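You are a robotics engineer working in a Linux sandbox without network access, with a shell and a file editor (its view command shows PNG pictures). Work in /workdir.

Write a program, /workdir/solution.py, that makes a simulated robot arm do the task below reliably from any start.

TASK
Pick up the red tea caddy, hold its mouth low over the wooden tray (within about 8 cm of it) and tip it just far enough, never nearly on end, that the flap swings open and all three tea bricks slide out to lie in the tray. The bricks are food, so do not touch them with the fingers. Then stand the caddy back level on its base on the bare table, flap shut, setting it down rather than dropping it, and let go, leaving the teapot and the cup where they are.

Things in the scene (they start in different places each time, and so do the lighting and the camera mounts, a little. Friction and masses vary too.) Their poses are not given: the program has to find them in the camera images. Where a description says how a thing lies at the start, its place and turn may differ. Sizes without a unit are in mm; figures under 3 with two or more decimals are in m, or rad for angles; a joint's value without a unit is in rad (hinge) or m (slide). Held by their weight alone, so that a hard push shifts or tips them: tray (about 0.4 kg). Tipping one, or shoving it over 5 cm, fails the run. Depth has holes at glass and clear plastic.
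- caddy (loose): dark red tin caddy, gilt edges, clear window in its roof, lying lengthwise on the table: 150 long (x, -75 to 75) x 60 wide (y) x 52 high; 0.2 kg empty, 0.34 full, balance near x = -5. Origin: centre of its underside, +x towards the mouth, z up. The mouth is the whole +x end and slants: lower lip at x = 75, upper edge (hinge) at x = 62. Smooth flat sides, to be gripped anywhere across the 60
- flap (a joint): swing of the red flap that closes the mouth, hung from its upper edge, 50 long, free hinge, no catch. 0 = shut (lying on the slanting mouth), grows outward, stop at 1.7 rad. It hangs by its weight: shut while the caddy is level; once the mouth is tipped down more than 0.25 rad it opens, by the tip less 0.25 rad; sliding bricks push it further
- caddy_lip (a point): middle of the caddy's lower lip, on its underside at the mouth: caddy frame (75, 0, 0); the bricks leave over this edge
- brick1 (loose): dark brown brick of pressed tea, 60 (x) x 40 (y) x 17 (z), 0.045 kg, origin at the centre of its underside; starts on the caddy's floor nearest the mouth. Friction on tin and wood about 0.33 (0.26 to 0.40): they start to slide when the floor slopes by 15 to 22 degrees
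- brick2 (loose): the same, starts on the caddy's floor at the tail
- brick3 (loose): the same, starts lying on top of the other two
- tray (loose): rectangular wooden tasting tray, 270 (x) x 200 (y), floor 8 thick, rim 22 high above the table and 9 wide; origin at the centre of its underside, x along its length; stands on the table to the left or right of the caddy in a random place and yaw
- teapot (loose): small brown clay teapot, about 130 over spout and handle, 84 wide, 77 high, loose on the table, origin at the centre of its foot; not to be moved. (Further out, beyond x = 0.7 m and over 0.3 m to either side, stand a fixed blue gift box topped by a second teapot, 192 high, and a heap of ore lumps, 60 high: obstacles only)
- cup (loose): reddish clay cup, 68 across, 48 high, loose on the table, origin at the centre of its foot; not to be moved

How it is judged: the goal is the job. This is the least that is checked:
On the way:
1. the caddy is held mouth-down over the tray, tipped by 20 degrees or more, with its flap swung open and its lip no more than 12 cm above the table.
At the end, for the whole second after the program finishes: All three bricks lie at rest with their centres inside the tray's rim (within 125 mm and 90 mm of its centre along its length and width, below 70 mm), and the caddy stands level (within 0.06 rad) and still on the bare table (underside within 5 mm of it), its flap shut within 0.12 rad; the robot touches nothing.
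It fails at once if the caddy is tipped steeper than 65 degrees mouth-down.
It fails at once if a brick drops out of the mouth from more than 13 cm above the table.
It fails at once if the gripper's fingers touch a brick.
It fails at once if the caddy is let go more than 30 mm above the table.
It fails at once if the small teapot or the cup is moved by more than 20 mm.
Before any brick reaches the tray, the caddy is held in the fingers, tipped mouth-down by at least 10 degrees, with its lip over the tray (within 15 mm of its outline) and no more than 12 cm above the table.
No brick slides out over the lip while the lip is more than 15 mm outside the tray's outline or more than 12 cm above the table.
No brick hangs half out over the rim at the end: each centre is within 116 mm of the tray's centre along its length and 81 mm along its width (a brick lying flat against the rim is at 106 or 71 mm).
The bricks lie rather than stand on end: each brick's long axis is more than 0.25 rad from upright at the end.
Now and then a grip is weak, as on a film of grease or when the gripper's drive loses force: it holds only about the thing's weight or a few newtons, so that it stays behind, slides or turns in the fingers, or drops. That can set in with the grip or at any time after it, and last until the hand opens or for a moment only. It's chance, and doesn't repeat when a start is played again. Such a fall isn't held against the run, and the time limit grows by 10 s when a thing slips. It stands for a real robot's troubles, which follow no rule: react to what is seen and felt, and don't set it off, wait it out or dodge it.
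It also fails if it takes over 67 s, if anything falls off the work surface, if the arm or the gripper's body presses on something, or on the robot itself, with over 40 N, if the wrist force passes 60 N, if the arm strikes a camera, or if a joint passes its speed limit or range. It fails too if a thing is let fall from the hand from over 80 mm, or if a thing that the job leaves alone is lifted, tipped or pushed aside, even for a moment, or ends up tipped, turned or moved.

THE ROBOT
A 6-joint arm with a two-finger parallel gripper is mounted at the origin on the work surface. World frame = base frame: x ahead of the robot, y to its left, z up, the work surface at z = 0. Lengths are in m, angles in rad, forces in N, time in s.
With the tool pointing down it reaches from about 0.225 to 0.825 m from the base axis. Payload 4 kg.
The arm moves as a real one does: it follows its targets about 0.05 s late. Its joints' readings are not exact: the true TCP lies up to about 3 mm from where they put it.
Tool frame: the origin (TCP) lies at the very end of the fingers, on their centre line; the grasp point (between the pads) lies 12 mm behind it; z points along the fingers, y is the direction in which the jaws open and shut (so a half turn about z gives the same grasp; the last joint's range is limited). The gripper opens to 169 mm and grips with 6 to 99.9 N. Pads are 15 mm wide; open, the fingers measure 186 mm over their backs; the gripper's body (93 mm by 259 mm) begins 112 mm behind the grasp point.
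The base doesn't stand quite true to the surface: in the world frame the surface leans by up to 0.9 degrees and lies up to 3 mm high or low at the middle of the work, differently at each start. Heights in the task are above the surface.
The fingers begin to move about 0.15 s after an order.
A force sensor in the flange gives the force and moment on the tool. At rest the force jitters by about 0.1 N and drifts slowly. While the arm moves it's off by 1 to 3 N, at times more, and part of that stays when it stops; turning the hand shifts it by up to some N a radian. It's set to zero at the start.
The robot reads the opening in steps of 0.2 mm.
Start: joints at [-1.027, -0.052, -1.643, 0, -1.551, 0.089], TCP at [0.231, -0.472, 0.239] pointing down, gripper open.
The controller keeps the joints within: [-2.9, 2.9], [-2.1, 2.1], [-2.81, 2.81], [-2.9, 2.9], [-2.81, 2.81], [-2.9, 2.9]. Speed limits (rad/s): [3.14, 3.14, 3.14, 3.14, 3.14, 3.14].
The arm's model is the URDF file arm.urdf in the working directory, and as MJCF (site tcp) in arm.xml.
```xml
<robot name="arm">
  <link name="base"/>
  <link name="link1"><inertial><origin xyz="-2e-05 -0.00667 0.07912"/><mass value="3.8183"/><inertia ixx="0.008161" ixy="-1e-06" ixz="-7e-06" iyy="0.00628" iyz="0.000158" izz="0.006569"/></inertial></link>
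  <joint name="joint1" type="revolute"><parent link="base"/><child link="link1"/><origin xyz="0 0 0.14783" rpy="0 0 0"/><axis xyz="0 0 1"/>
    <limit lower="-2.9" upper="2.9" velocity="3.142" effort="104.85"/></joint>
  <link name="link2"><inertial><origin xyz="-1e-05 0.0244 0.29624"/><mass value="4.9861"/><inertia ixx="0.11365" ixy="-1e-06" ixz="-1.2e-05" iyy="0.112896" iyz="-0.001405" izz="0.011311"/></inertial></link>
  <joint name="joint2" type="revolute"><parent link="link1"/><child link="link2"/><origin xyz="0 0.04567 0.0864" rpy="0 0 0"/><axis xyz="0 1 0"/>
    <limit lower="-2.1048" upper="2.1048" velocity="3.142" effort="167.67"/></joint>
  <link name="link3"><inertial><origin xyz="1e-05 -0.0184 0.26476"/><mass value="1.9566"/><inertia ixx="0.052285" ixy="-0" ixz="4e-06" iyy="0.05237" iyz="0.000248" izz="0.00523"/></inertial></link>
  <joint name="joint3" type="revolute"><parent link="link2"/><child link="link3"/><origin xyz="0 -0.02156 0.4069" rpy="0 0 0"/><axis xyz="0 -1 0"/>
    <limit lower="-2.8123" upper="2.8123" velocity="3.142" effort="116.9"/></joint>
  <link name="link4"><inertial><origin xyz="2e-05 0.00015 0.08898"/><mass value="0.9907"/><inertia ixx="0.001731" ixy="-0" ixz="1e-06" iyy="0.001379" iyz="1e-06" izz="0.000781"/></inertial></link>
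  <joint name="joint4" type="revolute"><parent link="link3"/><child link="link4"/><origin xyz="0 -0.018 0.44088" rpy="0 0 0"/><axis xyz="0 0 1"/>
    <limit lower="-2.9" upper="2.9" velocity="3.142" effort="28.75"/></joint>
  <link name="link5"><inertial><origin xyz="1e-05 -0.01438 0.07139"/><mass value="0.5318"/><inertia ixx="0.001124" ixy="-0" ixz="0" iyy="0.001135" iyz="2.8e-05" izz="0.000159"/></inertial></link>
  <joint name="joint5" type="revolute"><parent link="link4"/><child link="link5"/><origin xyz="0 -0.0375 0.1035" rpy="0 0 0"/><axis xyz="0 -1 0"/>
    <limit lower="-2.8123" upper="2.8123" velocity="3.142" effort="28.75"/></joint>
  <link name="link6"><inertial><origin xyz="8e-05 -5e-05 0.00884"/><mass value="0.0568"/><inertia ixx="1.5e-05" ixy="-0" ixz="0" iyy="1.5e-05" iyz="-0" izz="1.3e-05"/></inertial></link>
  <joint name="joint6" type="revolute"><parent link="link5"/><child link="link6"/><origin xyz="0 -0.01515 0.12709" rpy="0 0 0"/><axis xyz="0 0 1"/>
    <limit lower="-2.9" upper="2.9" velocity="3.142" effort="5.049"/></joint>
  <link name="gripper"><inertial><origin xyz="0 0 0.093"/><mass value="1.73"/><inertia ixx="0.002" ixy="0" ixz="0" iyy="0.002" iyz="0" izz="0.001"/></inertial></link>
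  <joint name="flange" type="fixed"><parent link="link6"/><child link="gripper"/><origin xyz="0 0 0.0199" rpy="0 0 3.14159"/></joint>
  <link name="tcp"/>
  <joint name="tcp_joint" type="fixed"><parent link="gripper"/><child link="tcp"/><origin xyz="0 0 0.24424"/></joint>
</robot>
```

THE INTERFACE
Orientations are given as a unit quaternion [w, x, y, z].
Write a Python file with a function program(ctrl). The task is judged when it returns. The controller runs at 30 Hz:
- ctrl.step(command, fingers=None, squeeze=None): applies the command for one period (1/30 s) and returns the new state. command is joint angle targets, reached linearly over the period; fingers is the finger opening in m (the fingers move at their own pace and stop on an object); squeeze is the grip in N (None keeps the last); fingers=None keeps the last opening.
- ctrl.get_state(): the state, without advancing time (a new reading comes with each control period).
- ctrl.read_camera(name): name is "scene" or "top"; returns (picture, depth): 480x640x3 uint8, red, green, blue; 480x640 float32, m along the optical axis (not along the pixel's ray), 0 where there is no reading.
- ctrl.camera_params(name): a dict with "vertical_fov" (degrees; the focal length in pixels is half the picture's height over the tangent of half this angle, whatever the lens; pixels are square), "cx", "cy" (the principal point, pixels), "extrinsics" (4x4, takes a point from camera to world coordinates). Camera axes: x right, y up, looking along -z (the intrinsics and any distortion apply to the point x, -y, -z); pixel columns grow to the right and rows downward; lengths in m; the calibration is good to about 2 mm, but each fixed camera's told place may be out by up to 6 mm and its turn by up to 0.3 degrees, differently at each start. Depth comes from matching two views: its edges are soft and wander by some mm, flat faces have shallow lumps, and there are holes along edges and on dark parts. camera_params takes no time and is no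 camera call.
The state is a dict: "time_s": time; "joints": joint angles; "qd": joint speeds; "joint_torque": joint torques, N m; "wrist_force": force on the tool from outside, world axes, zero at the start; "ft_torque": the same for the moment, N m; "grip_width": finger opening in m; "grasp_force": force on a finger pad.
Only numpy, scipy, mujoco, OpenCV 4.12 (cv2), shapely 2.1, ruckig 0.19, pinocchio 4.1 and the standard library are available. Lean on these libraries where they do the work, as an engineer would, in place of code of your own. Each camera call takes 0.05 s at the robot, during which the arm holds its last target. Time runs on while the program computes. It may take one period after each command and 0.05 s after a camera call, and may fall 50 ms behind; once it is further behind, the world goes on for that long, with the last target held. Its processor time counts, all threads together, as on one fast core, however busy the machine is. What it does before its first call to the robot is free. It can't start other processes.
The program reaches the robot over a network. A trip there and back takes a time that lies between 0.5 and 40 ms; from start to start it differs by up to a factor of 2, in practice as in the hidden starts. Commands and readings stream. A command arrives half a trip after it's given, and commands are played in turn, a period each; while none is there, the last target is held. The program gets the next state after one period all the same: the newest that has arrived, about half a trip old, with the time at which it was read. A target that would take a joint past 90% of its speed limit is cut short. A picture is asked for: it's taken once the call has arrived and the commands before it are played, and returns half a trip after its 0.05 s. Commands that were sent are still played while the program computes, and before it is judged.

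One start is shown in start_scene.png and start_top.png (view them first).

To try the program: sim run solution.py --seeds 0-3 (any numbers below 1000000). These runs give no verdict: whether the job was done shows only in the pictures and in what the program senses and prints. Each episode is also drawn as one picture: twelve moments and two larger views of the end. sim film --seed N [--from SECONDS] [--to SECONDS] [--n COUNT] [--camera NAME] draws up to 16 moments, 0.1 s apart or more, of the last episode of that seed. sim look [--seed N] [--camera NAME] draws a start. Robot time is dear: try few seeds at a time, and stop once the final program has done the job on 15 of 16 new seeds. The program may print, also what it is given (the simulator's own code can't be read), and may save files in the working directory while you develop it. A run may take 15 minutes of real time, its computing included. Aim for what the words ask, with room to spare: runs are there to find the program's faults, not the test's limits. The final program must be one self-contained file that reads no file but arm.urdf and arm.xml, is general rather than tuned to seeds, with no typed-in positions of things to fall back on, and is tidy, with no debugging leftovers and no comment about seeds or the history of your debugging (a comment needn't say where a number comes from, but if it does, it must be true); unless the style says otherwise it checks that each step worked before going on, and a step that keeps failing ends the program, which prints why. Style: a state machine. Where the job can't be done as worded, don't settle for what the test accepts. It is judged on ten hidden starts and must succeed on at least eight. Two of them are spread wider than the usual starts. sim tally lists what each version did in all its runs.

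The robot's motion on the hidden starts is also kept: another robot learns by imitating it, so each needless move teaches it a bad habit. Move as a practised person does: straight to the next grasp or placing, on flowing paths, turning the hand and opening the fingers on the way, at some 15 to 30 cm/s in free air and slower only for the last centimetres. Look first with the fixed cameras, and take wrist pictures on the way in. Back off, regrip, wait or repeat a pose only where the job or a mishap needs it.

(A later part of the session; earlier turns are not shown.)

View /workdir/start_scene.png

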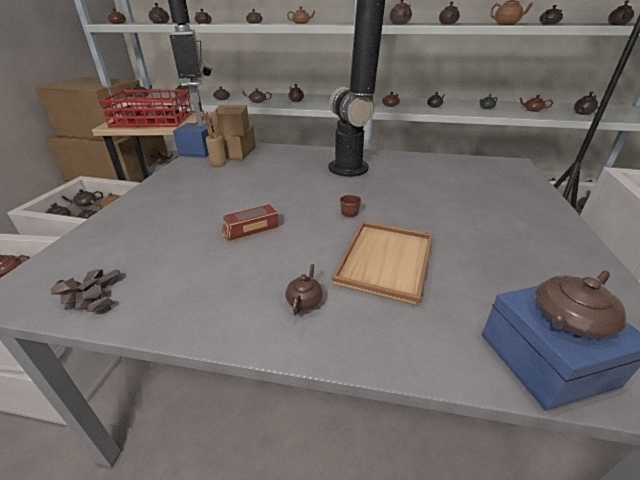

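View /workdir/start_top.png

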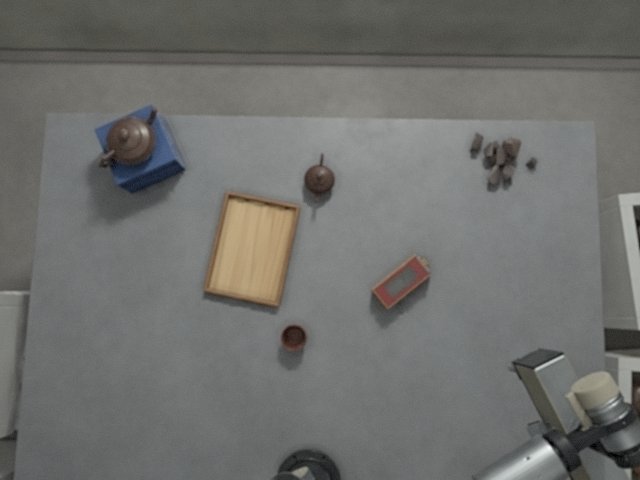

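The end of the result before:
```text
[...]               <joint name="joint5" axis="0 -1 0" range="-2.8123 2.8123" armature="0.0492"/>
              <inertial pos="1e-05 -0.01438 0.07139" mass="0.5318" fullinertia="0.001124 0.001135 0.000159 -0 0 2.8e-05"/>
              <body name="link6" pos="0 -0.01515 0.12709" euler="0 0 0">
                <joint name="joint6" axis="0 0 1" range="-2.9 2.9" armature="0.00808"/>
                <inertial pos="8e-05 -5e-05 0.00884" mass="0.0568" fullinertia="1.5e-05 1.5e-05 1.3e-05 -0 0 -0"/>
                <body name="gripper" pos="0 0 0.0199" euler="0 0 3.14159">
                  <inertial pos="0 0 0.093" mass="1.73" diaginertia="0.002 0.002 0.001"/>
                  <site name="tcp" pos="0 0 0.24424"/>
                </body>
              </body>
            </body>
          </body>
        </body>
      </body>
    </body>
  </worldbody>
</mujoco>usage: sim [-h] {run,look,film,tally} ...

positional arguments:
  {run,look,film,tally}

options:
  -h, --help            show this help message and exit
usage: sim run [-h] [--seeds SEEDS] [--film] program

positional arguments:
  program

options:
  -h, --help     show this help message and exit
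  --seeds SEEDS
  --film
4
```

```bash
cd /workdir; mkdir -p data; cat > cap.py <<'E'
import numpy as np, pickle, time, os
def program(ctrl):
    d={}
    for n in ("top","scene"):
        d[n]=[ctrl.read_camera(n) for _ in range(2)]
        d[n+"_p"]=ctrl.camera_params(n)
    d['s']=ctrl.get_state()
    print(d['top_p'],d['scene_p'],d['s'])
    f="data/c_%d.pkl"%int(time.time()*1000); print(f)
    pickle.dump(d,open(f,"wb"))
E
time sim run cap.py --seeds 0-7; ls data pics; sim look --help; sim film --help
```

```text
seed 0: ran (1.53 s)
  peaks (forces smoothed over 0.04 s; joint_speed as a share of its limit): {'wrist_N': 0.02, 'joint_speed': 0.0}
  printed:
    {'vertical_fov': 46.31106207555306, 'cx': 311.10858056927395, 'cy': 235.910343311862, 'extrinsics': array([[-0.00733676,  0.99280321, -0.11953228,  0.44213544],
           [-0.99994786, -0.00813308, -0.00617551, -0.03177146],
           [-0.00710324,  0.11948074,  0.99281111,  1.46975441],
           [ 0.        ,  0.        ,  0.        ,  1.        ]])} {'vertical_fov': 70.38840619401391, 'cx': 316.702232605183, 'cy': 239.28857877200642, 'extrinsics': array([[-0.21917278, -0.56454938,  0.79576836,  1.27524116],
           [ 0.97556187, -0.13981404,  0.16950243,  0.13561533],
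           [ 0.0155671 ,  0.81347159,  0.58139628,  0.55131708],
           [ 0.        ,  0.        ,  0.        ,  1.        ]])} {'time_s': 0.2333, 'joints': array([-1.0257306 , -0.05003161, -1.64321426,  0.00350059, -1.55258918,
            0.0885389 ]), 'qd': array([-0.00026104,  0.00064072, -0.00030857,  0.00072413,  0.00041631,
           -0.00083272]), 'joint_torque': array([-9.41274689e-02, -2.03822894e+01,  2.67055574e+01, -1.32074351e+00,
            4.24817921e-03, -1.78085999e-03]), 'wrist_force': array([-0.06191856, -0.07413691, -0.07797541]), 'ft_torque': array([-0.00261017, -0.00397661,  0.0099474 ]), 'grasp_force': 0.0, 'grip_width': 0.169089}
    data/c_1799187558490.pkl
seed 1: ran (1.54 s)
  peaks (forces smoothed over 0.04 s; joint_speed as a share of its limit): {'wrist_N': 0.02, 'joint_speed': 0.0}
  printed:
    {'vertical_fov': 46.31106207555306, 'cx': 311.10858056927395, 'cy': 235.910343311862, 'extrinsics': array([[-2.00845273e-02,  9.93199804e-01, -1.14676765e-01,
             4.42752179e-01],
           [-9.99793634e-01, -2.03017533e-02, -7.26518968e-04,
            -7.70310784e-03],
           [-3.04971788e-03,  1.14638507e-01,  9.93402593e-01,
             1.49020272e+00],
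           [ 0.00000000e+00,  0.00000000e+00,  0.00000000e+00,
             1.00000000e+00]])} {'vertical_fov': 70.38840619401391, 'cx': 316.702232605183, 'cy': 239.28857877200642, 'extrinsics': array([[-0.17591199, -0.5364948 ,  0.82536556,  1.28414948],
           [ 0.98436011, -0.10395297,  0.14222851,  0.11921375],
           [ 0.00949435,  0.83747663,  0.54639065,  0.50054472],
           [ 0.        ,  0.        ,  0.        ,  1.        ]])} {'time_s': 0.2417, 'joints': array([-1.02867687, -0.05002642, -1.64321108,  0.0036163 , -1.5521149 ,
            0.08886803]), 'qd': array([ 1.31760324e-03,  1.30964138e-03, -2.05645525e-06,  2.02229719e-05,
            4.00558020e-05,  1.08038984e-04]), 'joint_torque': array([ 2.29952068e-01, -2.04246897e+01,  2.67000106e+01, -1.30876251e+00,
            6.77627706e-03,  4.72024859e-02]), 'wrist_force': array([-0.0015741 ,  0.06177511,  0.05542065]), 'ft_torque': array([ 0.01094446, -0.00306914, -0.00093442]), 'grasp_force': 0.0, 'grip_width': 0.169089}
    data/c_1799187558414.pkl
seed 2: ran (1.53 s)
  peaks (forces smoothed over 0.04 s; joint_speed as a share of its limit): {'wrist_N': 0.07, 'joint_speed': 0.0}
  printed:
    {'vertical_fov': 46.31106207555306, 'cx': 311.10858056927395, 'cy': 235.910343311862, 'extrinsics': array([[ 0.01449409,  0.99181714, -0.12684117,  0.43173667],
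           [-0.99982953,  0.01582724,  0.0095088 , -0.00751136],
           [ 0.01143854,  0.12668172,  0.99187746,  1.49259897],
           [ 0.        ,  0.        ,  0.        ,  1.        ]])} {'vertical_fov': 70.38840619401391, 'cx': 316.702232605183, 'cy': 239.28857877200642, 'extrinsics': array([[-0.22743788, -0.55977462,  0.79682143,  1.29298769],
           [ 0.97374561, -0.12269651,  0.19174215,  0.14080588],
           [-0.00956518,  0.81951079,  0.57298391,  0.53617247],
           [ 0.        ,  0.        ,  0.        ,  1.        ]])} {'time_s': 0.2333, 'joints': array([-1.02572132, -0.05002133, -1.64531086,  0.00347217, -1.55258702,
            0.08780304]), 'qd': array([ 0.00041827, -0.0001724 , -0.00076101, -0.00214433,  0.00106919,
           -0.00052126]), 'joint_torque': array([-1.74058758e-01, -2.03888602e+01,  2.21564263e+01, -1.32681239e+00,
            1.22746092e-02,  4.26728857e-03]), 'wrist_force': array([-0.09885304, -0.11767358, -0.22532258]), 'ft_torque': array([-0.00023447,  0.00701289, -0.0115233 ]), 'grasp_force': 0.0, 'grip_width': 0.169089}
    data/c_1799187558451.pkl
seed 3: ran (1.54 s)
  peaks (forces smoothed over 0.04 s; joint_speed as a share of its limit): {'wrist_N': 0.02, 'joint_speed': 0.0}
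  printed:
    {'vertical_fov': 46.31106207555306, 'cx': 311.10858056927395, 'cy': 235.910343311862, 'extrinsics': array([[ 0.02342862,  0.99321028, -0.11394929,  0.42649042],
           [-0.99968325,  0.02222694, -0.01180507, -0.01521404],
           [-0.00919217,  0.11418977,  0.99341643,  1.48959443],
           [ 0.        ,  0.        ,  0.        ,  1.        ]])} {'vertical_fov': 70.38840619401391, 'cx': 316.702232605183, 'cy': 239.28857877200642, 'extrinsics': array([[-0.21194254, -0.57316778,  0.79155484,  1.28560974],
           [ 0.9772654 , -0.11956136,  0.17509259,  0.12860565],
           [-0.00571806,  0.81066872,  0.58547718,  0.54308379],
           [ 0.        ,  0.        ,  0.        ,  1.        ]])} {'time_s': 0.2417, 'joints': array([-1.025671  , -0.05001529, -1.64321932,  0.00343507, -1.54920806,
            0.08728122]), 'qd': array([ 0.00058303, -0.0007589 , -0.00067113,  0.00200118,  0.00107016,
            0.00107119]), 'joint_torque': array([-3.20389142e-01, -2.07417938e+01,  2.66590653e+01, -1.33854606e+00,
           -1.03564776e-02,  1.91017074e-03]), 'wrist_force': array([-0.30417488,  0.07083423,  0.04589972]), 'ft_torque': array([0.00516708, 0.00628007, 0.00200498]), 'grasp_force': 0.0, 'grip_width': 0.169089}
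    data/c_1799187558440.pkl
seed 4: ran (1.55 s)
  peaks (forces smoothed over 0.04 s; joint_speed as a share of its limit): {'wrist_N': 0.02, 'joint_speed': 0.0}
  printed:
    {'vertical_fov': 46.31106207555306, 'cx': 311.10858056927395, 'cy': 235.910343311862, 'extrinsics': array([[ 0.01187903,  0.99266609, -0.12030349,  0.43847238],
           [-0.99989256,  0.010759  , -0.00995533, -0.01807707],
           [-0.00858797,  0.12040882,  0.99268724,  1.49613232],
           [ 0.        ,  0.        ,  0.        ,  1.        ]])} {'vertical_fov': 70.38840619401391, 'cx': 316.702232605183, 'cy': 239.28857877200642, 'extrinsics': array([[-0.20167313, -0.53149388,  0.8227042 ,  1.29589696],
           [ 0.9794174 , -0.10228325,  0.1740106 ,  0.15742468],
           [-0.00833671,  0.84086408,  0.54118214,  0.5307204 ],
           [ 0.        ,  0.        ,  0.        ,  1.        ]])} {'time_s': 0.2417, 'joints': array([-1.02867388, -0.05002789, -1.64321631,  0.00360272, -1.55090445,
            0.08896506]), 'qd': array([ 0.00138014,  0.00164158,  0.00184849, -0.00143263, -0.00172065,
            0.0008039 ]), 'joint_torque': array([ 1.90227176e-01, -2.05267532e+01,  2.66901209e+01, -1.31410684e+00,
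           -1.20110796e-02, -3.42488102e-04]), 'wrist_force': array([-0.02310001,  0.02523267,  0.0210467 ]), 'ft_torque': array([ 0.00395628, -0.00281368,  0.0057695 ]), 'grasp_force': 0.0, 'grip_width': 0.169089}
    data/c_1799187563446.pkl
seed 5: ran (1.54 s)
  peaks (forces smoothed over 0.04 s; joint_speed as a share of its limit): {'wrist_N': 0.03, 'joint_speed': 0.0}
  printed:
    {'vertical_fov': 46.31106207555306, 'cx': 311.10858056927395, 'cy': 235.910343311862, 'extrinsics': array([[-1.61460497e-02,  9.93133045e-01, -1.15870877e-01,
             4.34611622e-01],
           [-9.99869504e-01, -1.59759518e-02,  2.39660848e-03,
            -1.61473309e-02],
           [ 5.29003539e-04,  1.15894452e-01,  9.93261394e-01,
             1.47851559e+00],
           [ 0.00000000e+00,  0.00000000e+00,  0.00000000e+00,
             1.00000000e+00]])} {'vertical_fov': 70.38840619401391, 'cx': 316.702232605183, 'cy': 239.28857877200642, 'extrinsics': array([[-0.22488641, -0.54888717,  0.805077  ,  1.28157154],
           [ 0.9738965 , -0.15277812,  0.16788225,  0.12113059],
           [ 0.03084974,  0.82181611,  0.56891702,  0.53413681],
           [ 0.        ,  0.        ,  0.        ,  1.        ]])} {'time_s': 0.2417, 'joints': array([-1.02572455, -0.05252561, -1.64531955,  0.00347993, -1.55259047,
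            0.08800812]), 'qd': array([-0.0004953 ,  0.00015295, -0.00070616, -0.00071948,  0.00033296,
           -0.0005651 ]), 'joint_torque': array([-1.52886562e-01, -2.43691795e+01,  2.21948617e+01, -1.31759518e+00,
            4.02446927e-02,  4.10150558e-03]), 'wrist_force': array([-0.01739993,  0.00021805,  0.07699182]), 'ft_torque': array([ 0.00200654,  0.01065077, -0.00513526]), 'grasp_force': 0.0, 'grip_width': 0.169089}
    data/c_1799187563466.pkl
seed 6: ran (1.53 s)
  peaks (forces smoothed over 0.04 s; joint_speed as a share of its limit): {'wrist_N': 0.08, 'joint_speed': 0.0}
  printed:
    {'vertical_fov': 46.31106207555306, 'cx': 311.10858056927395, 'cy': 235.910343311862, 'extrinsics': array([[ 1.27133819e-02,  9.95258035e-01, -9.64355436e-02,
             4.77227742e-01],
           [-9.99918933e-01,  1.27220737e-02, -5.24756811e-04,
            -2.69532919e-02],
           [ 7.04591656e-04,  9.64343973e-02,  9.95339093e-01,
             1.48548954e+00],
           [ 0.00000000e+00,  0.00000000e+00,  0.00000000e+00,
             1.00000000e+00]])} {'vertical_fov': 70.38840619401391, 'cx': 316.702232605183, 'cy': 239.28857877200642, 'extrinsics': array([[-0.19533213, -0.55505556,  0.80855345,  1.28251501],
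           [ 0.98071457, -0.11614135,  0.15719451,  0.13300962],
           [ 0.0066548 ,  0.82366529,  0.56703722,  0.53568037],
           [ 0.        ,  0.        ,  0.        ,  1.        ]])} {'time_s': 0.2333, 'joints': array([-1.02867618, -0.05002421, -1.64531035,  0.00354014, -1.55259103,
            0.08876429]), 'qd': array([-8.57197220e-04,  7.31143019e-04, -1.27623475e-03,  9.91059917e-05,
            6.97096525e-04, -2.49737569e-04]), 'joint_torque': array([ 1.50950060e-01, -2.03641723e+01,  2.21482630e+01, -1.28702520e+00,
            9.45625126e-03,  6.63397414e-02]), 'wrist_force': array([-0.14353415, -0.07198694,  0.02998078]), 'ft_torque': array([-0.00372685,  0.00723935, -0.0010081 ]), 'grasp_force': 0.0, 'grip_width': 0.169089}
    data/c_1799187563376.pkl
seed 7: ran (1.55 s)
  peaks (forces smoothed over 0.04 s; joint_speed as a share of its limit): {'wrist_N': 0.04, 'joint_speed': 0.0}
  printed:
    {'vertical_fov': 46.31106207555306, 'cx': 311.10858056927395, 'cy': 235.910343311862, 'extrinsics': array([[ 0.02980232,  0.99005082, -0.13751796,  0.41069998],
           [-0.99932315,  0.0265438 , -0.02546899, -0.03628638],
           [-0.02156535,  0.13818391,  0.99017177,  1.472127  ],
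           [ 0.        ,  0.        ,  0.        ,  1.        ]])} {'vertical_fov': 70.38840619401391, 'cx': 316.702232605183, 'cy': 239.28857877200642, 'extrinsics': array([[-0.19970324, -0.55615383,  0.80672891,  1.26573097],
           [ 0.97979413, -0.10405832,  0.17080785,  0.11678399],
           [-0.01104858,  0.82453914,  0.56569704,  0.51619975],
           [ 0.        ,  0.        ,  0.        ,  1.        ]])} {'time_s': 0.25, 'joints': array([-1.02568361, -0.0500258 , -1.64320763,  0.00344296, -1.55259076,
            0.08725105]), 'qd': array([-0.0012932 , -0.00015873,  0.00119947, -0.00068674, -0.00012828,
            0.00017445]), 'joint_torque': array([-3.16052072e-01, -2.04025218e+01,  2.67046861e+01, -1.33265091e+00,
            2.21232214e-02,  4.34711828e-03]), 'wrist_force': array([-0.0526172 ,  0.07337659,  0.04122508]), 'ft_torque': array([0.00185157, 0.00282756, 0.00922735]), 'grasp_force': 0.0, 'grip_width': 0.169089}
    data/c_1799187563475.pkl
8 run
data:
c_1799187558414.pkl
c_1799187558440.pkl
c_1799187558451.pkl
c_1799187558490.pkl
c_1799187563376.pkl
c_1799187563446.pkl
c_1799187563466.pkl
c_1799187563475.pkl

pics:
usage: sim look [-h] [--seed SEED] [--camera CAMERA]

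options:
  -h, --help       show this help message and exit
  --seed SEED
  --camera CAMERA
usage: sim film [-h] [--seed SEED] [--from START] [--to STOP] [--n N]
                [--camera CAMERA]

options:
  -h, --help       show this help message and exit
  --seed SEED
  --from START
  --to STOP
  --n N
  --camera CAMERA

real	0m10.646s
user	0m0.022s
sys	0m0.008s
```

```bash
cd /workdir/data; i=0; for s in 58490 58414 58451 58440 63446 63466 63376 63475; do mv c_*$s.pkl s$i.pkl; i=$((i+1)); done; cd ..
cat > v.py <<'E'
import pickle,numpy as np,cv2
D=[pickle.load(open(f'data/s{i}.pkl','rb')) for i in range(8)]
def cloud(dep,p):
    f=240/np.tan(np.radians(p['vertical_fov'])/2);v,u=np.mgrid[:480,:640]
    c=np.stack([(u-p['cx'])/f*dep,-(v-p['cy'])/f*dep,-dep],-1);E=p['extrinsics']
    return c@E[:3,:3].T+E[:3,3]
for n in('top','scene'):
    im=[d[n][0][0][:,:,::-1] for d in D]
    cv2.imwrite(f'pics/all_{n}.png',np.vstack([np.hstack(im[i:i+3]+[im[0]*0]*(3-len(im[i:i+3]))) for i in(0,3,6)]))
rows=[]
for d in D[:2]:
    r=[]
    for n in('top','scene'):
        P=cloud(d[n][0][1],d[n+'_p']);h=cv2.applyColorMap(np.clip((P[...,2]+.02)/.1*255,0,255).astype('u1'),cv2.COLORMAP_TURBO);h[d[n][0][1]==0]=0;r.append(h)
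    rows.append(np.hstack(r))
cv2.imwrite('pics/h.png',np.vstack(rows))
E
python v.py
```

View /workdir/pics/all_top.png

View /workdir/pics/all_scene.png

View /workdir/pics/h.png

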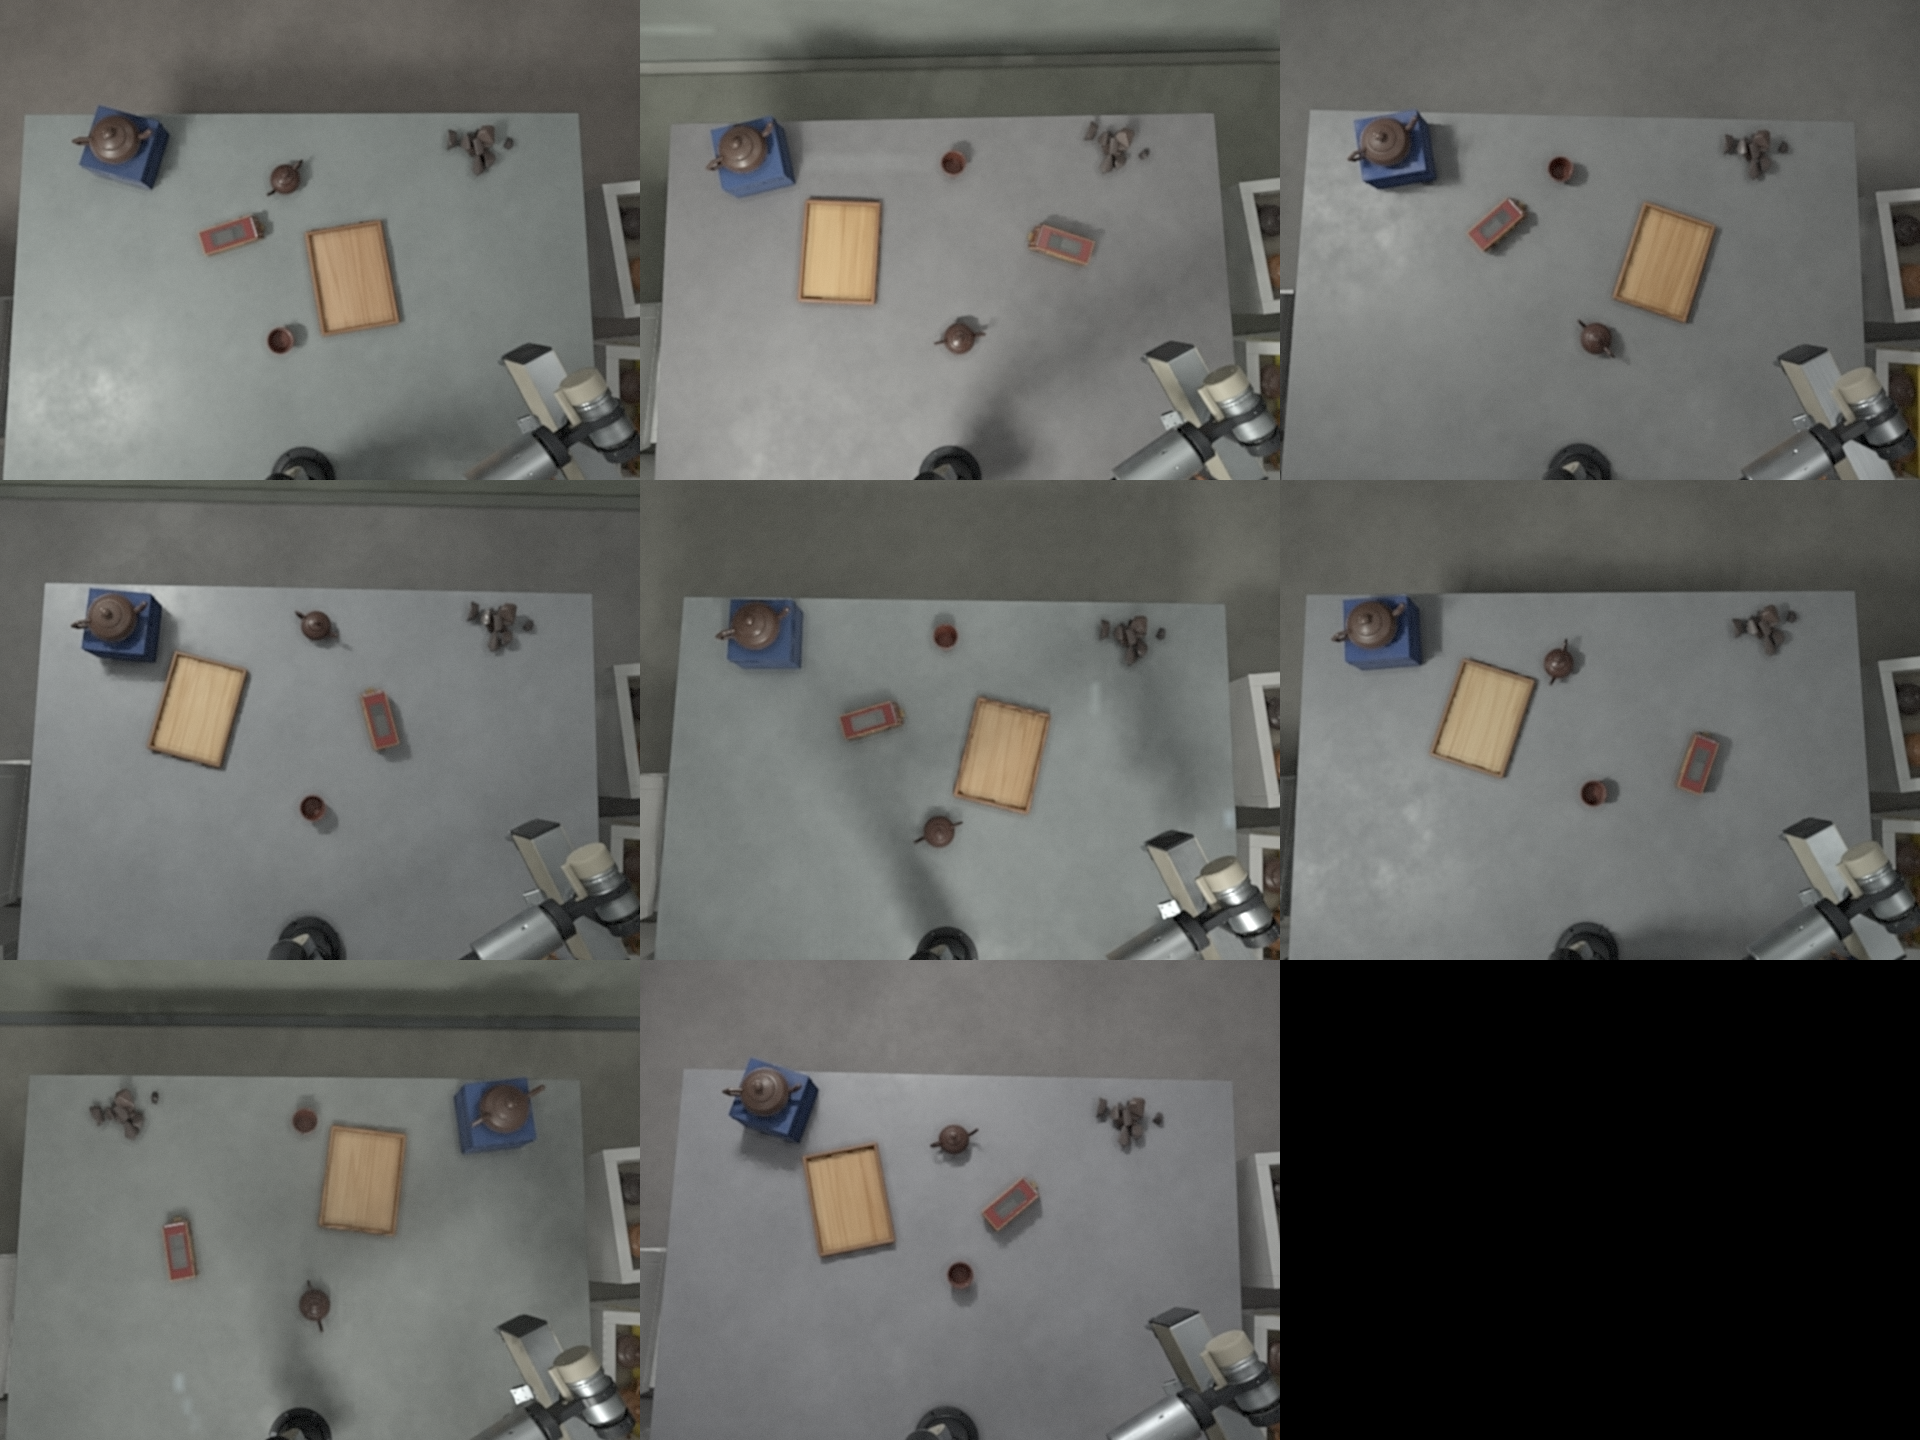

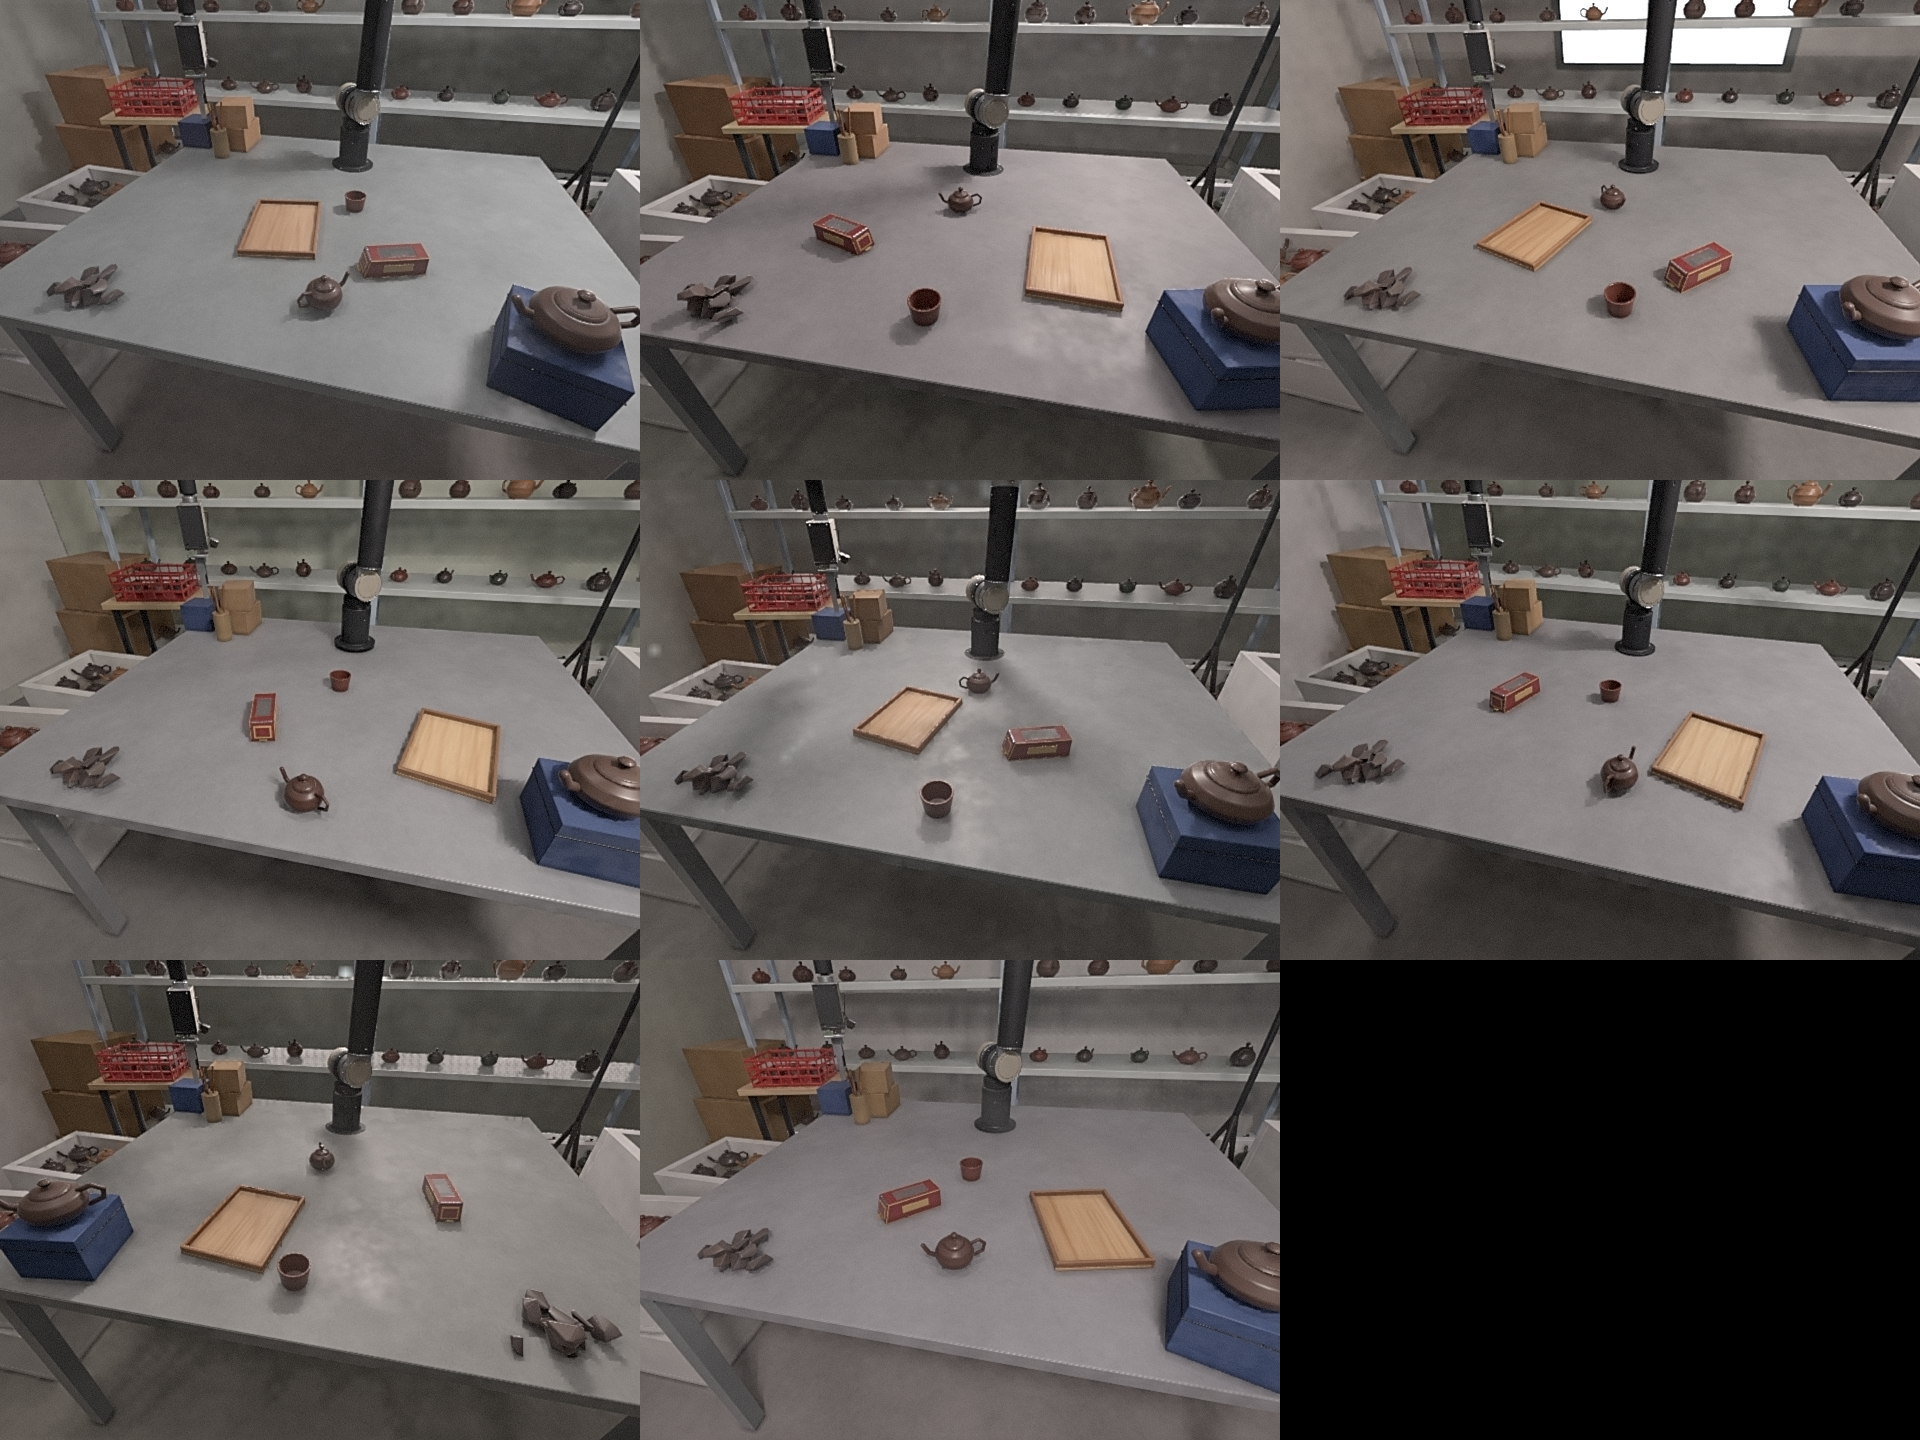

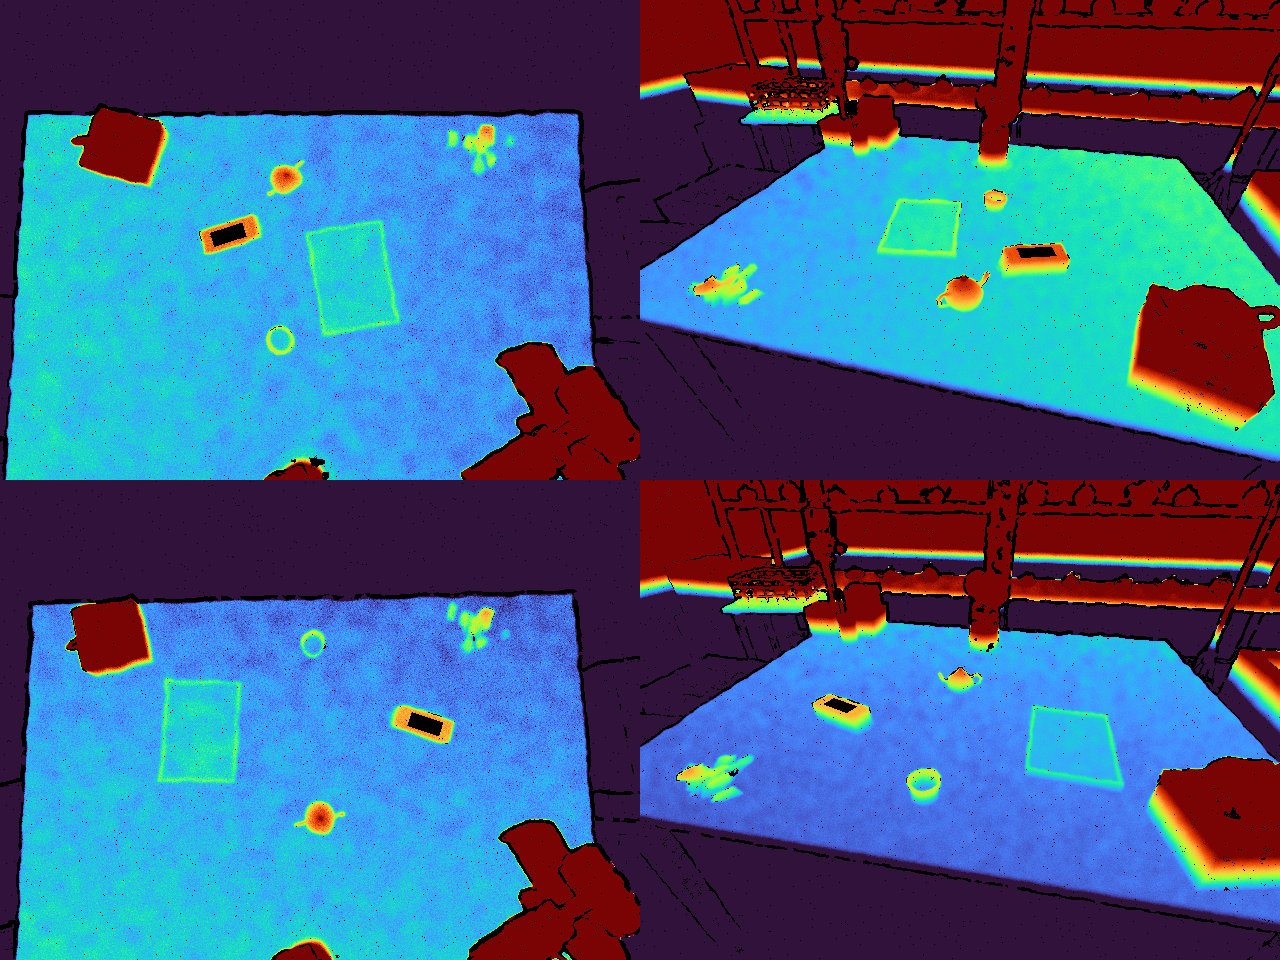

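```bash
cd /workdir; cat > v2.py <<'E'
exec(open('v.py').read().split("for n in")[0])
ct=[(232,234),(422,243),(217,224),(380,240),(232,240),(418,283),(180,290),(370,243)]
cs=[(394,260),(203,234),(418,266),(262,237),(397,263),(234,212),(442,238),(270,240)]
rows=[]
for i,d in enumerate(D):
    r=[]
    for n,c in(('top',ct[i]),('scene',cs[i])):
        sl=np.s_[c[1]-40:c[1]+40,c[0]-45:c[0]+45]
        P=cloud(d[n][0][1],d[n+'_p']);h=cv2.applyColorMap(np.clip((P[...,2]+.01)/.08*255,0,255).astype('u1'),cv2.COLORMAP_TURBO);h[d[n][0][1]==0]=0
        r+=[cv2.resize(d[n][0][0][sl][:,:,::-1],None,fx=5,fy=5,interpolation=cv2.INTER_CUBIC),cv2.resize(h[sl],None,fx=5,fy=5,interpolation=0)]
    rows.append(np.hstack(r))
    for n in('top','scene'):
        P=cloud(d[n][0][1],d[n+'_p']);m=(d[n][0][1]>0)&(abs(P[...,2])<.025)&(P[...,0]>.15)&(P[...,0]<.85)&(abs(P[...,1])<.55);Q=P[m]
        for t in(.01,.005,.004,.004):
            A=np.c_[Q[:,0]-.55,Q[:,1],np.ones(len(Q))];c=np.linalg.lstsq(A,Q[:,2],rcond=None)[0];e=Q[:,2]-A@c;Q=Q[abs(e)<t]
        dd=(d[n][0][1]-d[n][1][1])[m&(d[n][1][1]>0)]
        print(i,n,np.degrees(c[:2]).round(2),(c[2]*1e3).round(1),e.std().round(4),dd.std())
cv2.imwrite('pics/z0.png',np.vstack(rows[:4]));cv2.imwrite('pics/z1.png',np.vstack(rows[4:]))
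E
python v2.py
```

View /workdir/pics/z0.png

```text
0 top [-0.05  0.53] 2.8 0.0021 0.004734082
0 scene [-0.23  0.68] 8.5 0.0014 0.0028311866
1 top [-0.72  0.29] 0.6 0.0021 0.0048717405
1 scene [-0.64  0.13] -3.4 0.0013 0.0029075842
2 top [0.34 0.6 ] 4.8 0.0021 0.0048266635
2 scene [0.2  0.88] -4.9 0.0014 0.003027995
3 top [0.93 0.09] 5.7 0.0021 0.004830249
3 scene [0.91 0.14] -5.1 0.0014 0.0029136664
4 top [-0.65 -0.18] 3.1 0.0021 0.004887318
4 scene [-0.65 -0.08] 7.5 0.0014 0.002989367
5 top [-0.02  0.81] 0.4 0.0021 0.004827244
5 scene [-0.14  0.63] 0.8 0.0014 0.0028882597
6 top [-0.45 -0.14] 3.1 0.0021 0.0048021027
6 scene [-0.48  0.15] 3.4 0.0013 0.0028212974
7 top [0.63 0.69] -2.7 0.0021 0.004810457
7 scene [0.26 0.76] 1.6 0.0013 0.0027818205
```

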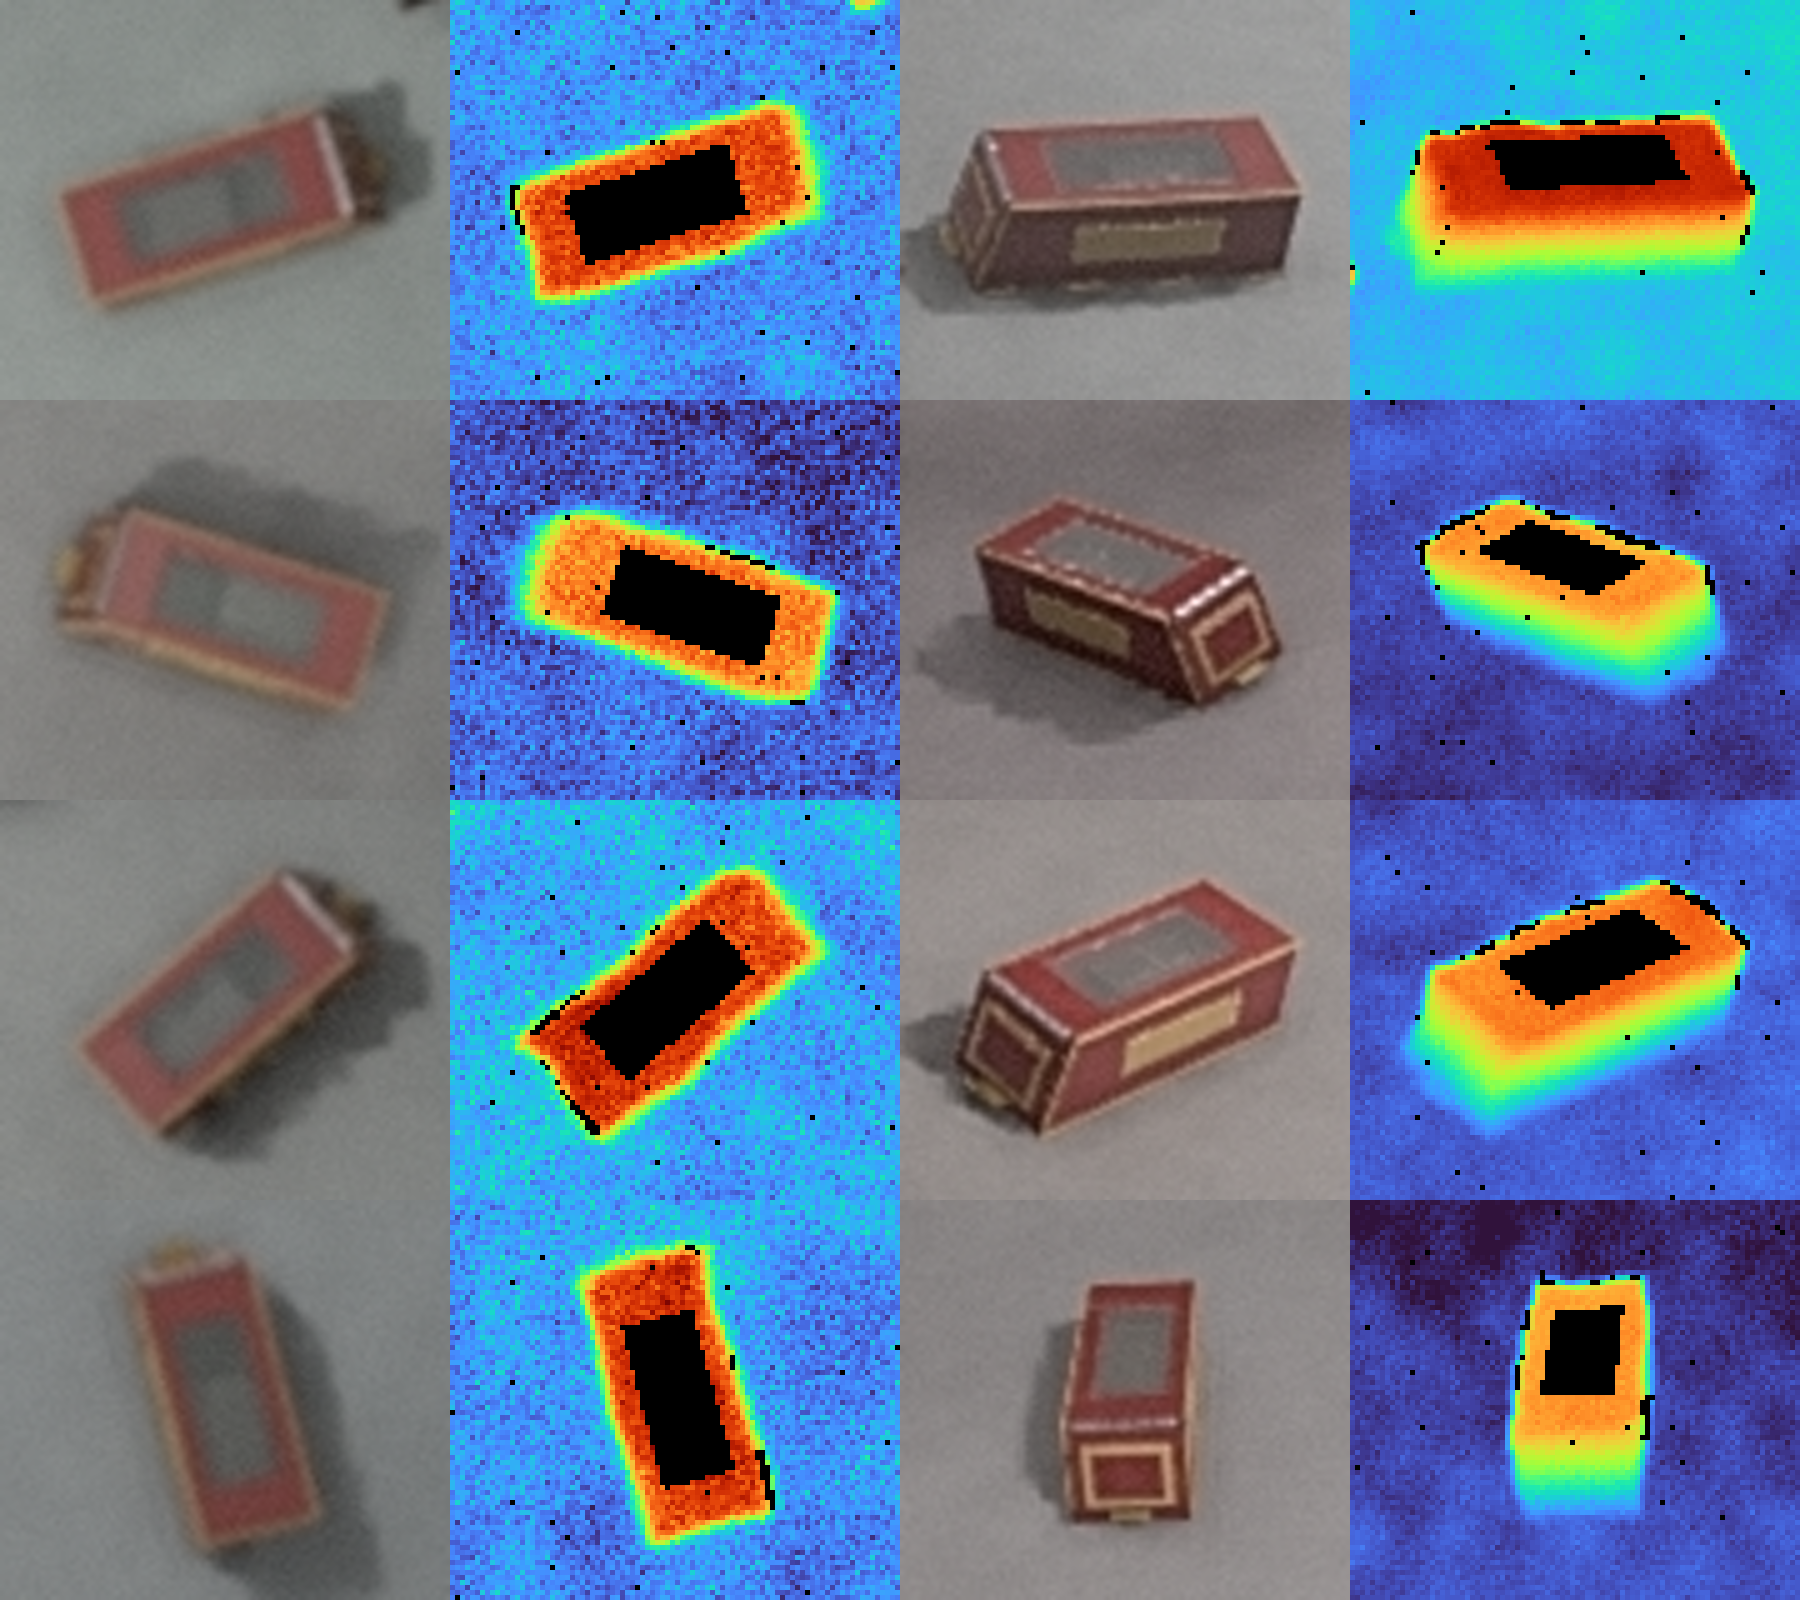

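```bash
cd /workdir; cat > per.py <<'E'
import numpy as np, cv2
class View:
    def __init__(self, rgb, depth, params, plane=None):
        self.rgb, self.depth = rgb, depth
        self.f = 240/np.tan(np.radians(params['vertical_fov'])/2)
        self.c = np.array([params['cx'],params['cy']])
        E=np.array(params['extrinsics']); self.R,self.eye=E[:3,:3],E[:3,3]
        v,u=np.mgrid[:480,:640]
        self.rays=np.stack([(u-self.c[0])/self.f,(self.c[1]-v)/self.f,-np.ones_like(u)],-1)@self.R.T
        self.P=self.eye+self.rays*depth[...,None]
        P=self.P[::3,::3];m=(depth[::3,::3]>0)&(abs(P[...,2])<.03)&(P[...,0]>.15)&(P[...,0]<.85)&(abs(P[...,1])<.55);Q0=Q=P[m]
        for t in(.01,.005,.004,.004,.004):
            c=np.linalg.lstsq(np.c_[Q[:,:2],np.ones(len(Q))],Q[:,2],rcond=None)[0];Q=Q0[abs(Q0[:,2]-Q0[:,:2]@c[:2]-c[2])<t]
        self.plane=c; self.n=np.array([-c[0],-c[1],1]); self.h=self.P@self.n-c[2]
    def at(self,mask,h):
        r=self.rays[mask];t=(h+self.plane[2]-self.eye@self.n)/(r@self.n);return self.eye+r*t[:,None]
    def proj(self,p):
        p=p.copy();p[...,2]+=p[...,:2]@self.plane[:2]+self.plane[2]
        c=(p-self.eye)@self.R
        return np.stack([self.c[0]-self.f*c[...,0]/c[...,2],self.c[1]+self.f*c[...,1]/c[...,2]],-1)
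E
cat > v3.py <<'E'
from per import *;import pickle
rows=[];prof=[]
for i in range(8):
    d=pickle.load(open(f'data/s{i}.pkl','rb'));r=[]
    for n in('top','scene'):
        V=View(*d[n][0],d[n+'_p'])
        hole=cv2.morphologyEx((V.depth==0).astype('u1'),cv2.MORPH_OPEN,np.ones((2,2),'u1'),anchor=(0,0)) if 0 else (V.depth==0).astype('u1')
        k,L,st,_=cv2.connectedComponentsWithStats(hole,connectivity=4)
        for j in range(1,k):
            if not 80<st[j,4]<1500:continue
            p=V.at(L==j,.052)[:,:2];c=p.mean(0);w,e=np.linalg.eigh(np.cov(p.T));s=np.sqrt(12*w)
            if .02<s[0]<.05 and .06<s[1]<.1:
                a=e[:,1]*np.sign(e[0,1]);print(i,n,(c*1e3).round(1),np.degrees(np.arctan2(a[1],a[0])).round(1),(s*1e3).round(1),st[j,4])
                y,x=np.mgrid[.06:-.06:240j,-.11:.11:440j];b=np.array([-a[1],a[0]])
                p=np.dstack([c+x[...,None]*a+y[...,None]*b,x*0+.052]);uv=V.proj(p).astype('f4')
                im=cv2.remap(V.rgb[:,:,::-1].copy(),uv[...,0],uv[...,1],cv2.INTER_CUBIC)
                for t in range(20,440,20):cv2.line(im,(t,0),(t,30 if (t-20)%100==0 else 12),(0,255,0))
                for xx in(-68.5,68.5):
                  for yy in(-30,0,30):cv2.circle(im,(int(220+2*xx),120+2*yy),2,(0,255,0),-1)
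                r.append(im)
                X=(V.P[...,:2]-c)@a;Y=(V.P[...,:2]-c)@b;m=(abs(Y)<.02)&(abs(X)<.11)&(V.depth>0)
                im=np.full((240,440,3),255,'u1')
                cv2.polylines(im,[np.array([[220+2*(x+6.5),200-2*z] for x,z in[(-75,0),(75,0),(62,52),(-75,52)]]).astype('i4')],True,(0,0,255))
                for x,z in zip(X[m],V.h[m]):cv2.circle(im,(int(220+2000*x),int(200-2000*z)),1,(0,0,0),-1)
                r.append(im)
    rows.append(np.hstack(r+[r[0]*0]*(4-len(r))))
cv2.imwrite('pics/r.png',np.vstack(rows))
E
python v3.py
```

View /workdir/pics/r.png

```text
0 top [618.3 188.8] -72.4 [37.9 86.7] 502
0 scene [610.8 186. ] -73.0 [37.2 85.8] 348
0 scene [654.6 562.1] 72.0 [22.1 72.7] 92
1 top [ 582.5 -299.2] 70.3 [38.  85.6] 486
1 top [462.8 746.2] -56.2 [42.7 74.2] 184
1 scene [ 590.6 -307.7] 69.9 [37.5 85. ] 247
2 top [643.5 227.1] -46.9 [37.9 85.8] 486
2 top [ 291.3 -725.2] 66.5 [39.1 77.9] 181
2 scene [635.8 229.4] -47.1 [37.3 85.2] 368
2 scene [629.3 616.8] 81.6 [23.  87.9] 95
3 top [ 585.9 -175.2] 15.3 [37.7 85.8] 489
3 top [ 295.9 -506. ] 23.0 [30.5 61.7] 108
3 top [ 228.2 -639.8] -9.8 [22.  73.7] 90
3 top [ 194.2 -554.7] 14.4 [31.8 89.7] 151
3 top [  64.8 -759.9] 56.0 [24.5 97.9] 156
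3 scene [ 589.2 -169.2] 14.8 [37.8 84.4] 248
4 top [602.4 211.5] -72.4 [37.6 85.8] 475
4 top [  53.3 -764. ] -84.8 [41.1 92.6] 202
4 scene [604.2 212.7] -72.4 [37.1 85.6] 324
5 top [ 474.3 -290.3] -21.3 [37.6 86. ] 500
5 scene [ 480.4 -293.9] -21.1 [37.2 85.5] 181
6 top [908.5 709.7] -17.7 [27.1 69.4] 149
6 top [ 897.7 -608.8] -31.3 [38.1 68.3] 106
6 top [472.  309.2] 10.7 [38.  86.2] 510
6 scene [478.6 312.3] 11.0 [38.1 86.5] 260
6 scene [1004.3  453.5] 86.3 [29.3 89.3] 270
7 top [ 594.9 -151.2] -48.6 [37.9 86. ] 497
7 scene [ 591.2 -147. ] -48.8 [37.2 85.3] 272
Traceback (most recent call last):
  File "/workdir/v3.py", line 27, in <module>
    cv2.imwrite('pics/r.png',np.vstack(rows))
                             ~~~~~~~~~^^^^^^
ValueError: all the input array dimensions except for the concatenation axis must match exactly, but along dimension 1, the array at index 0 has size 2640 and the array at index 2 has size 3520
```

```text
The path /workdir/pics/r.png does not exist. Please provide a valid path.
```

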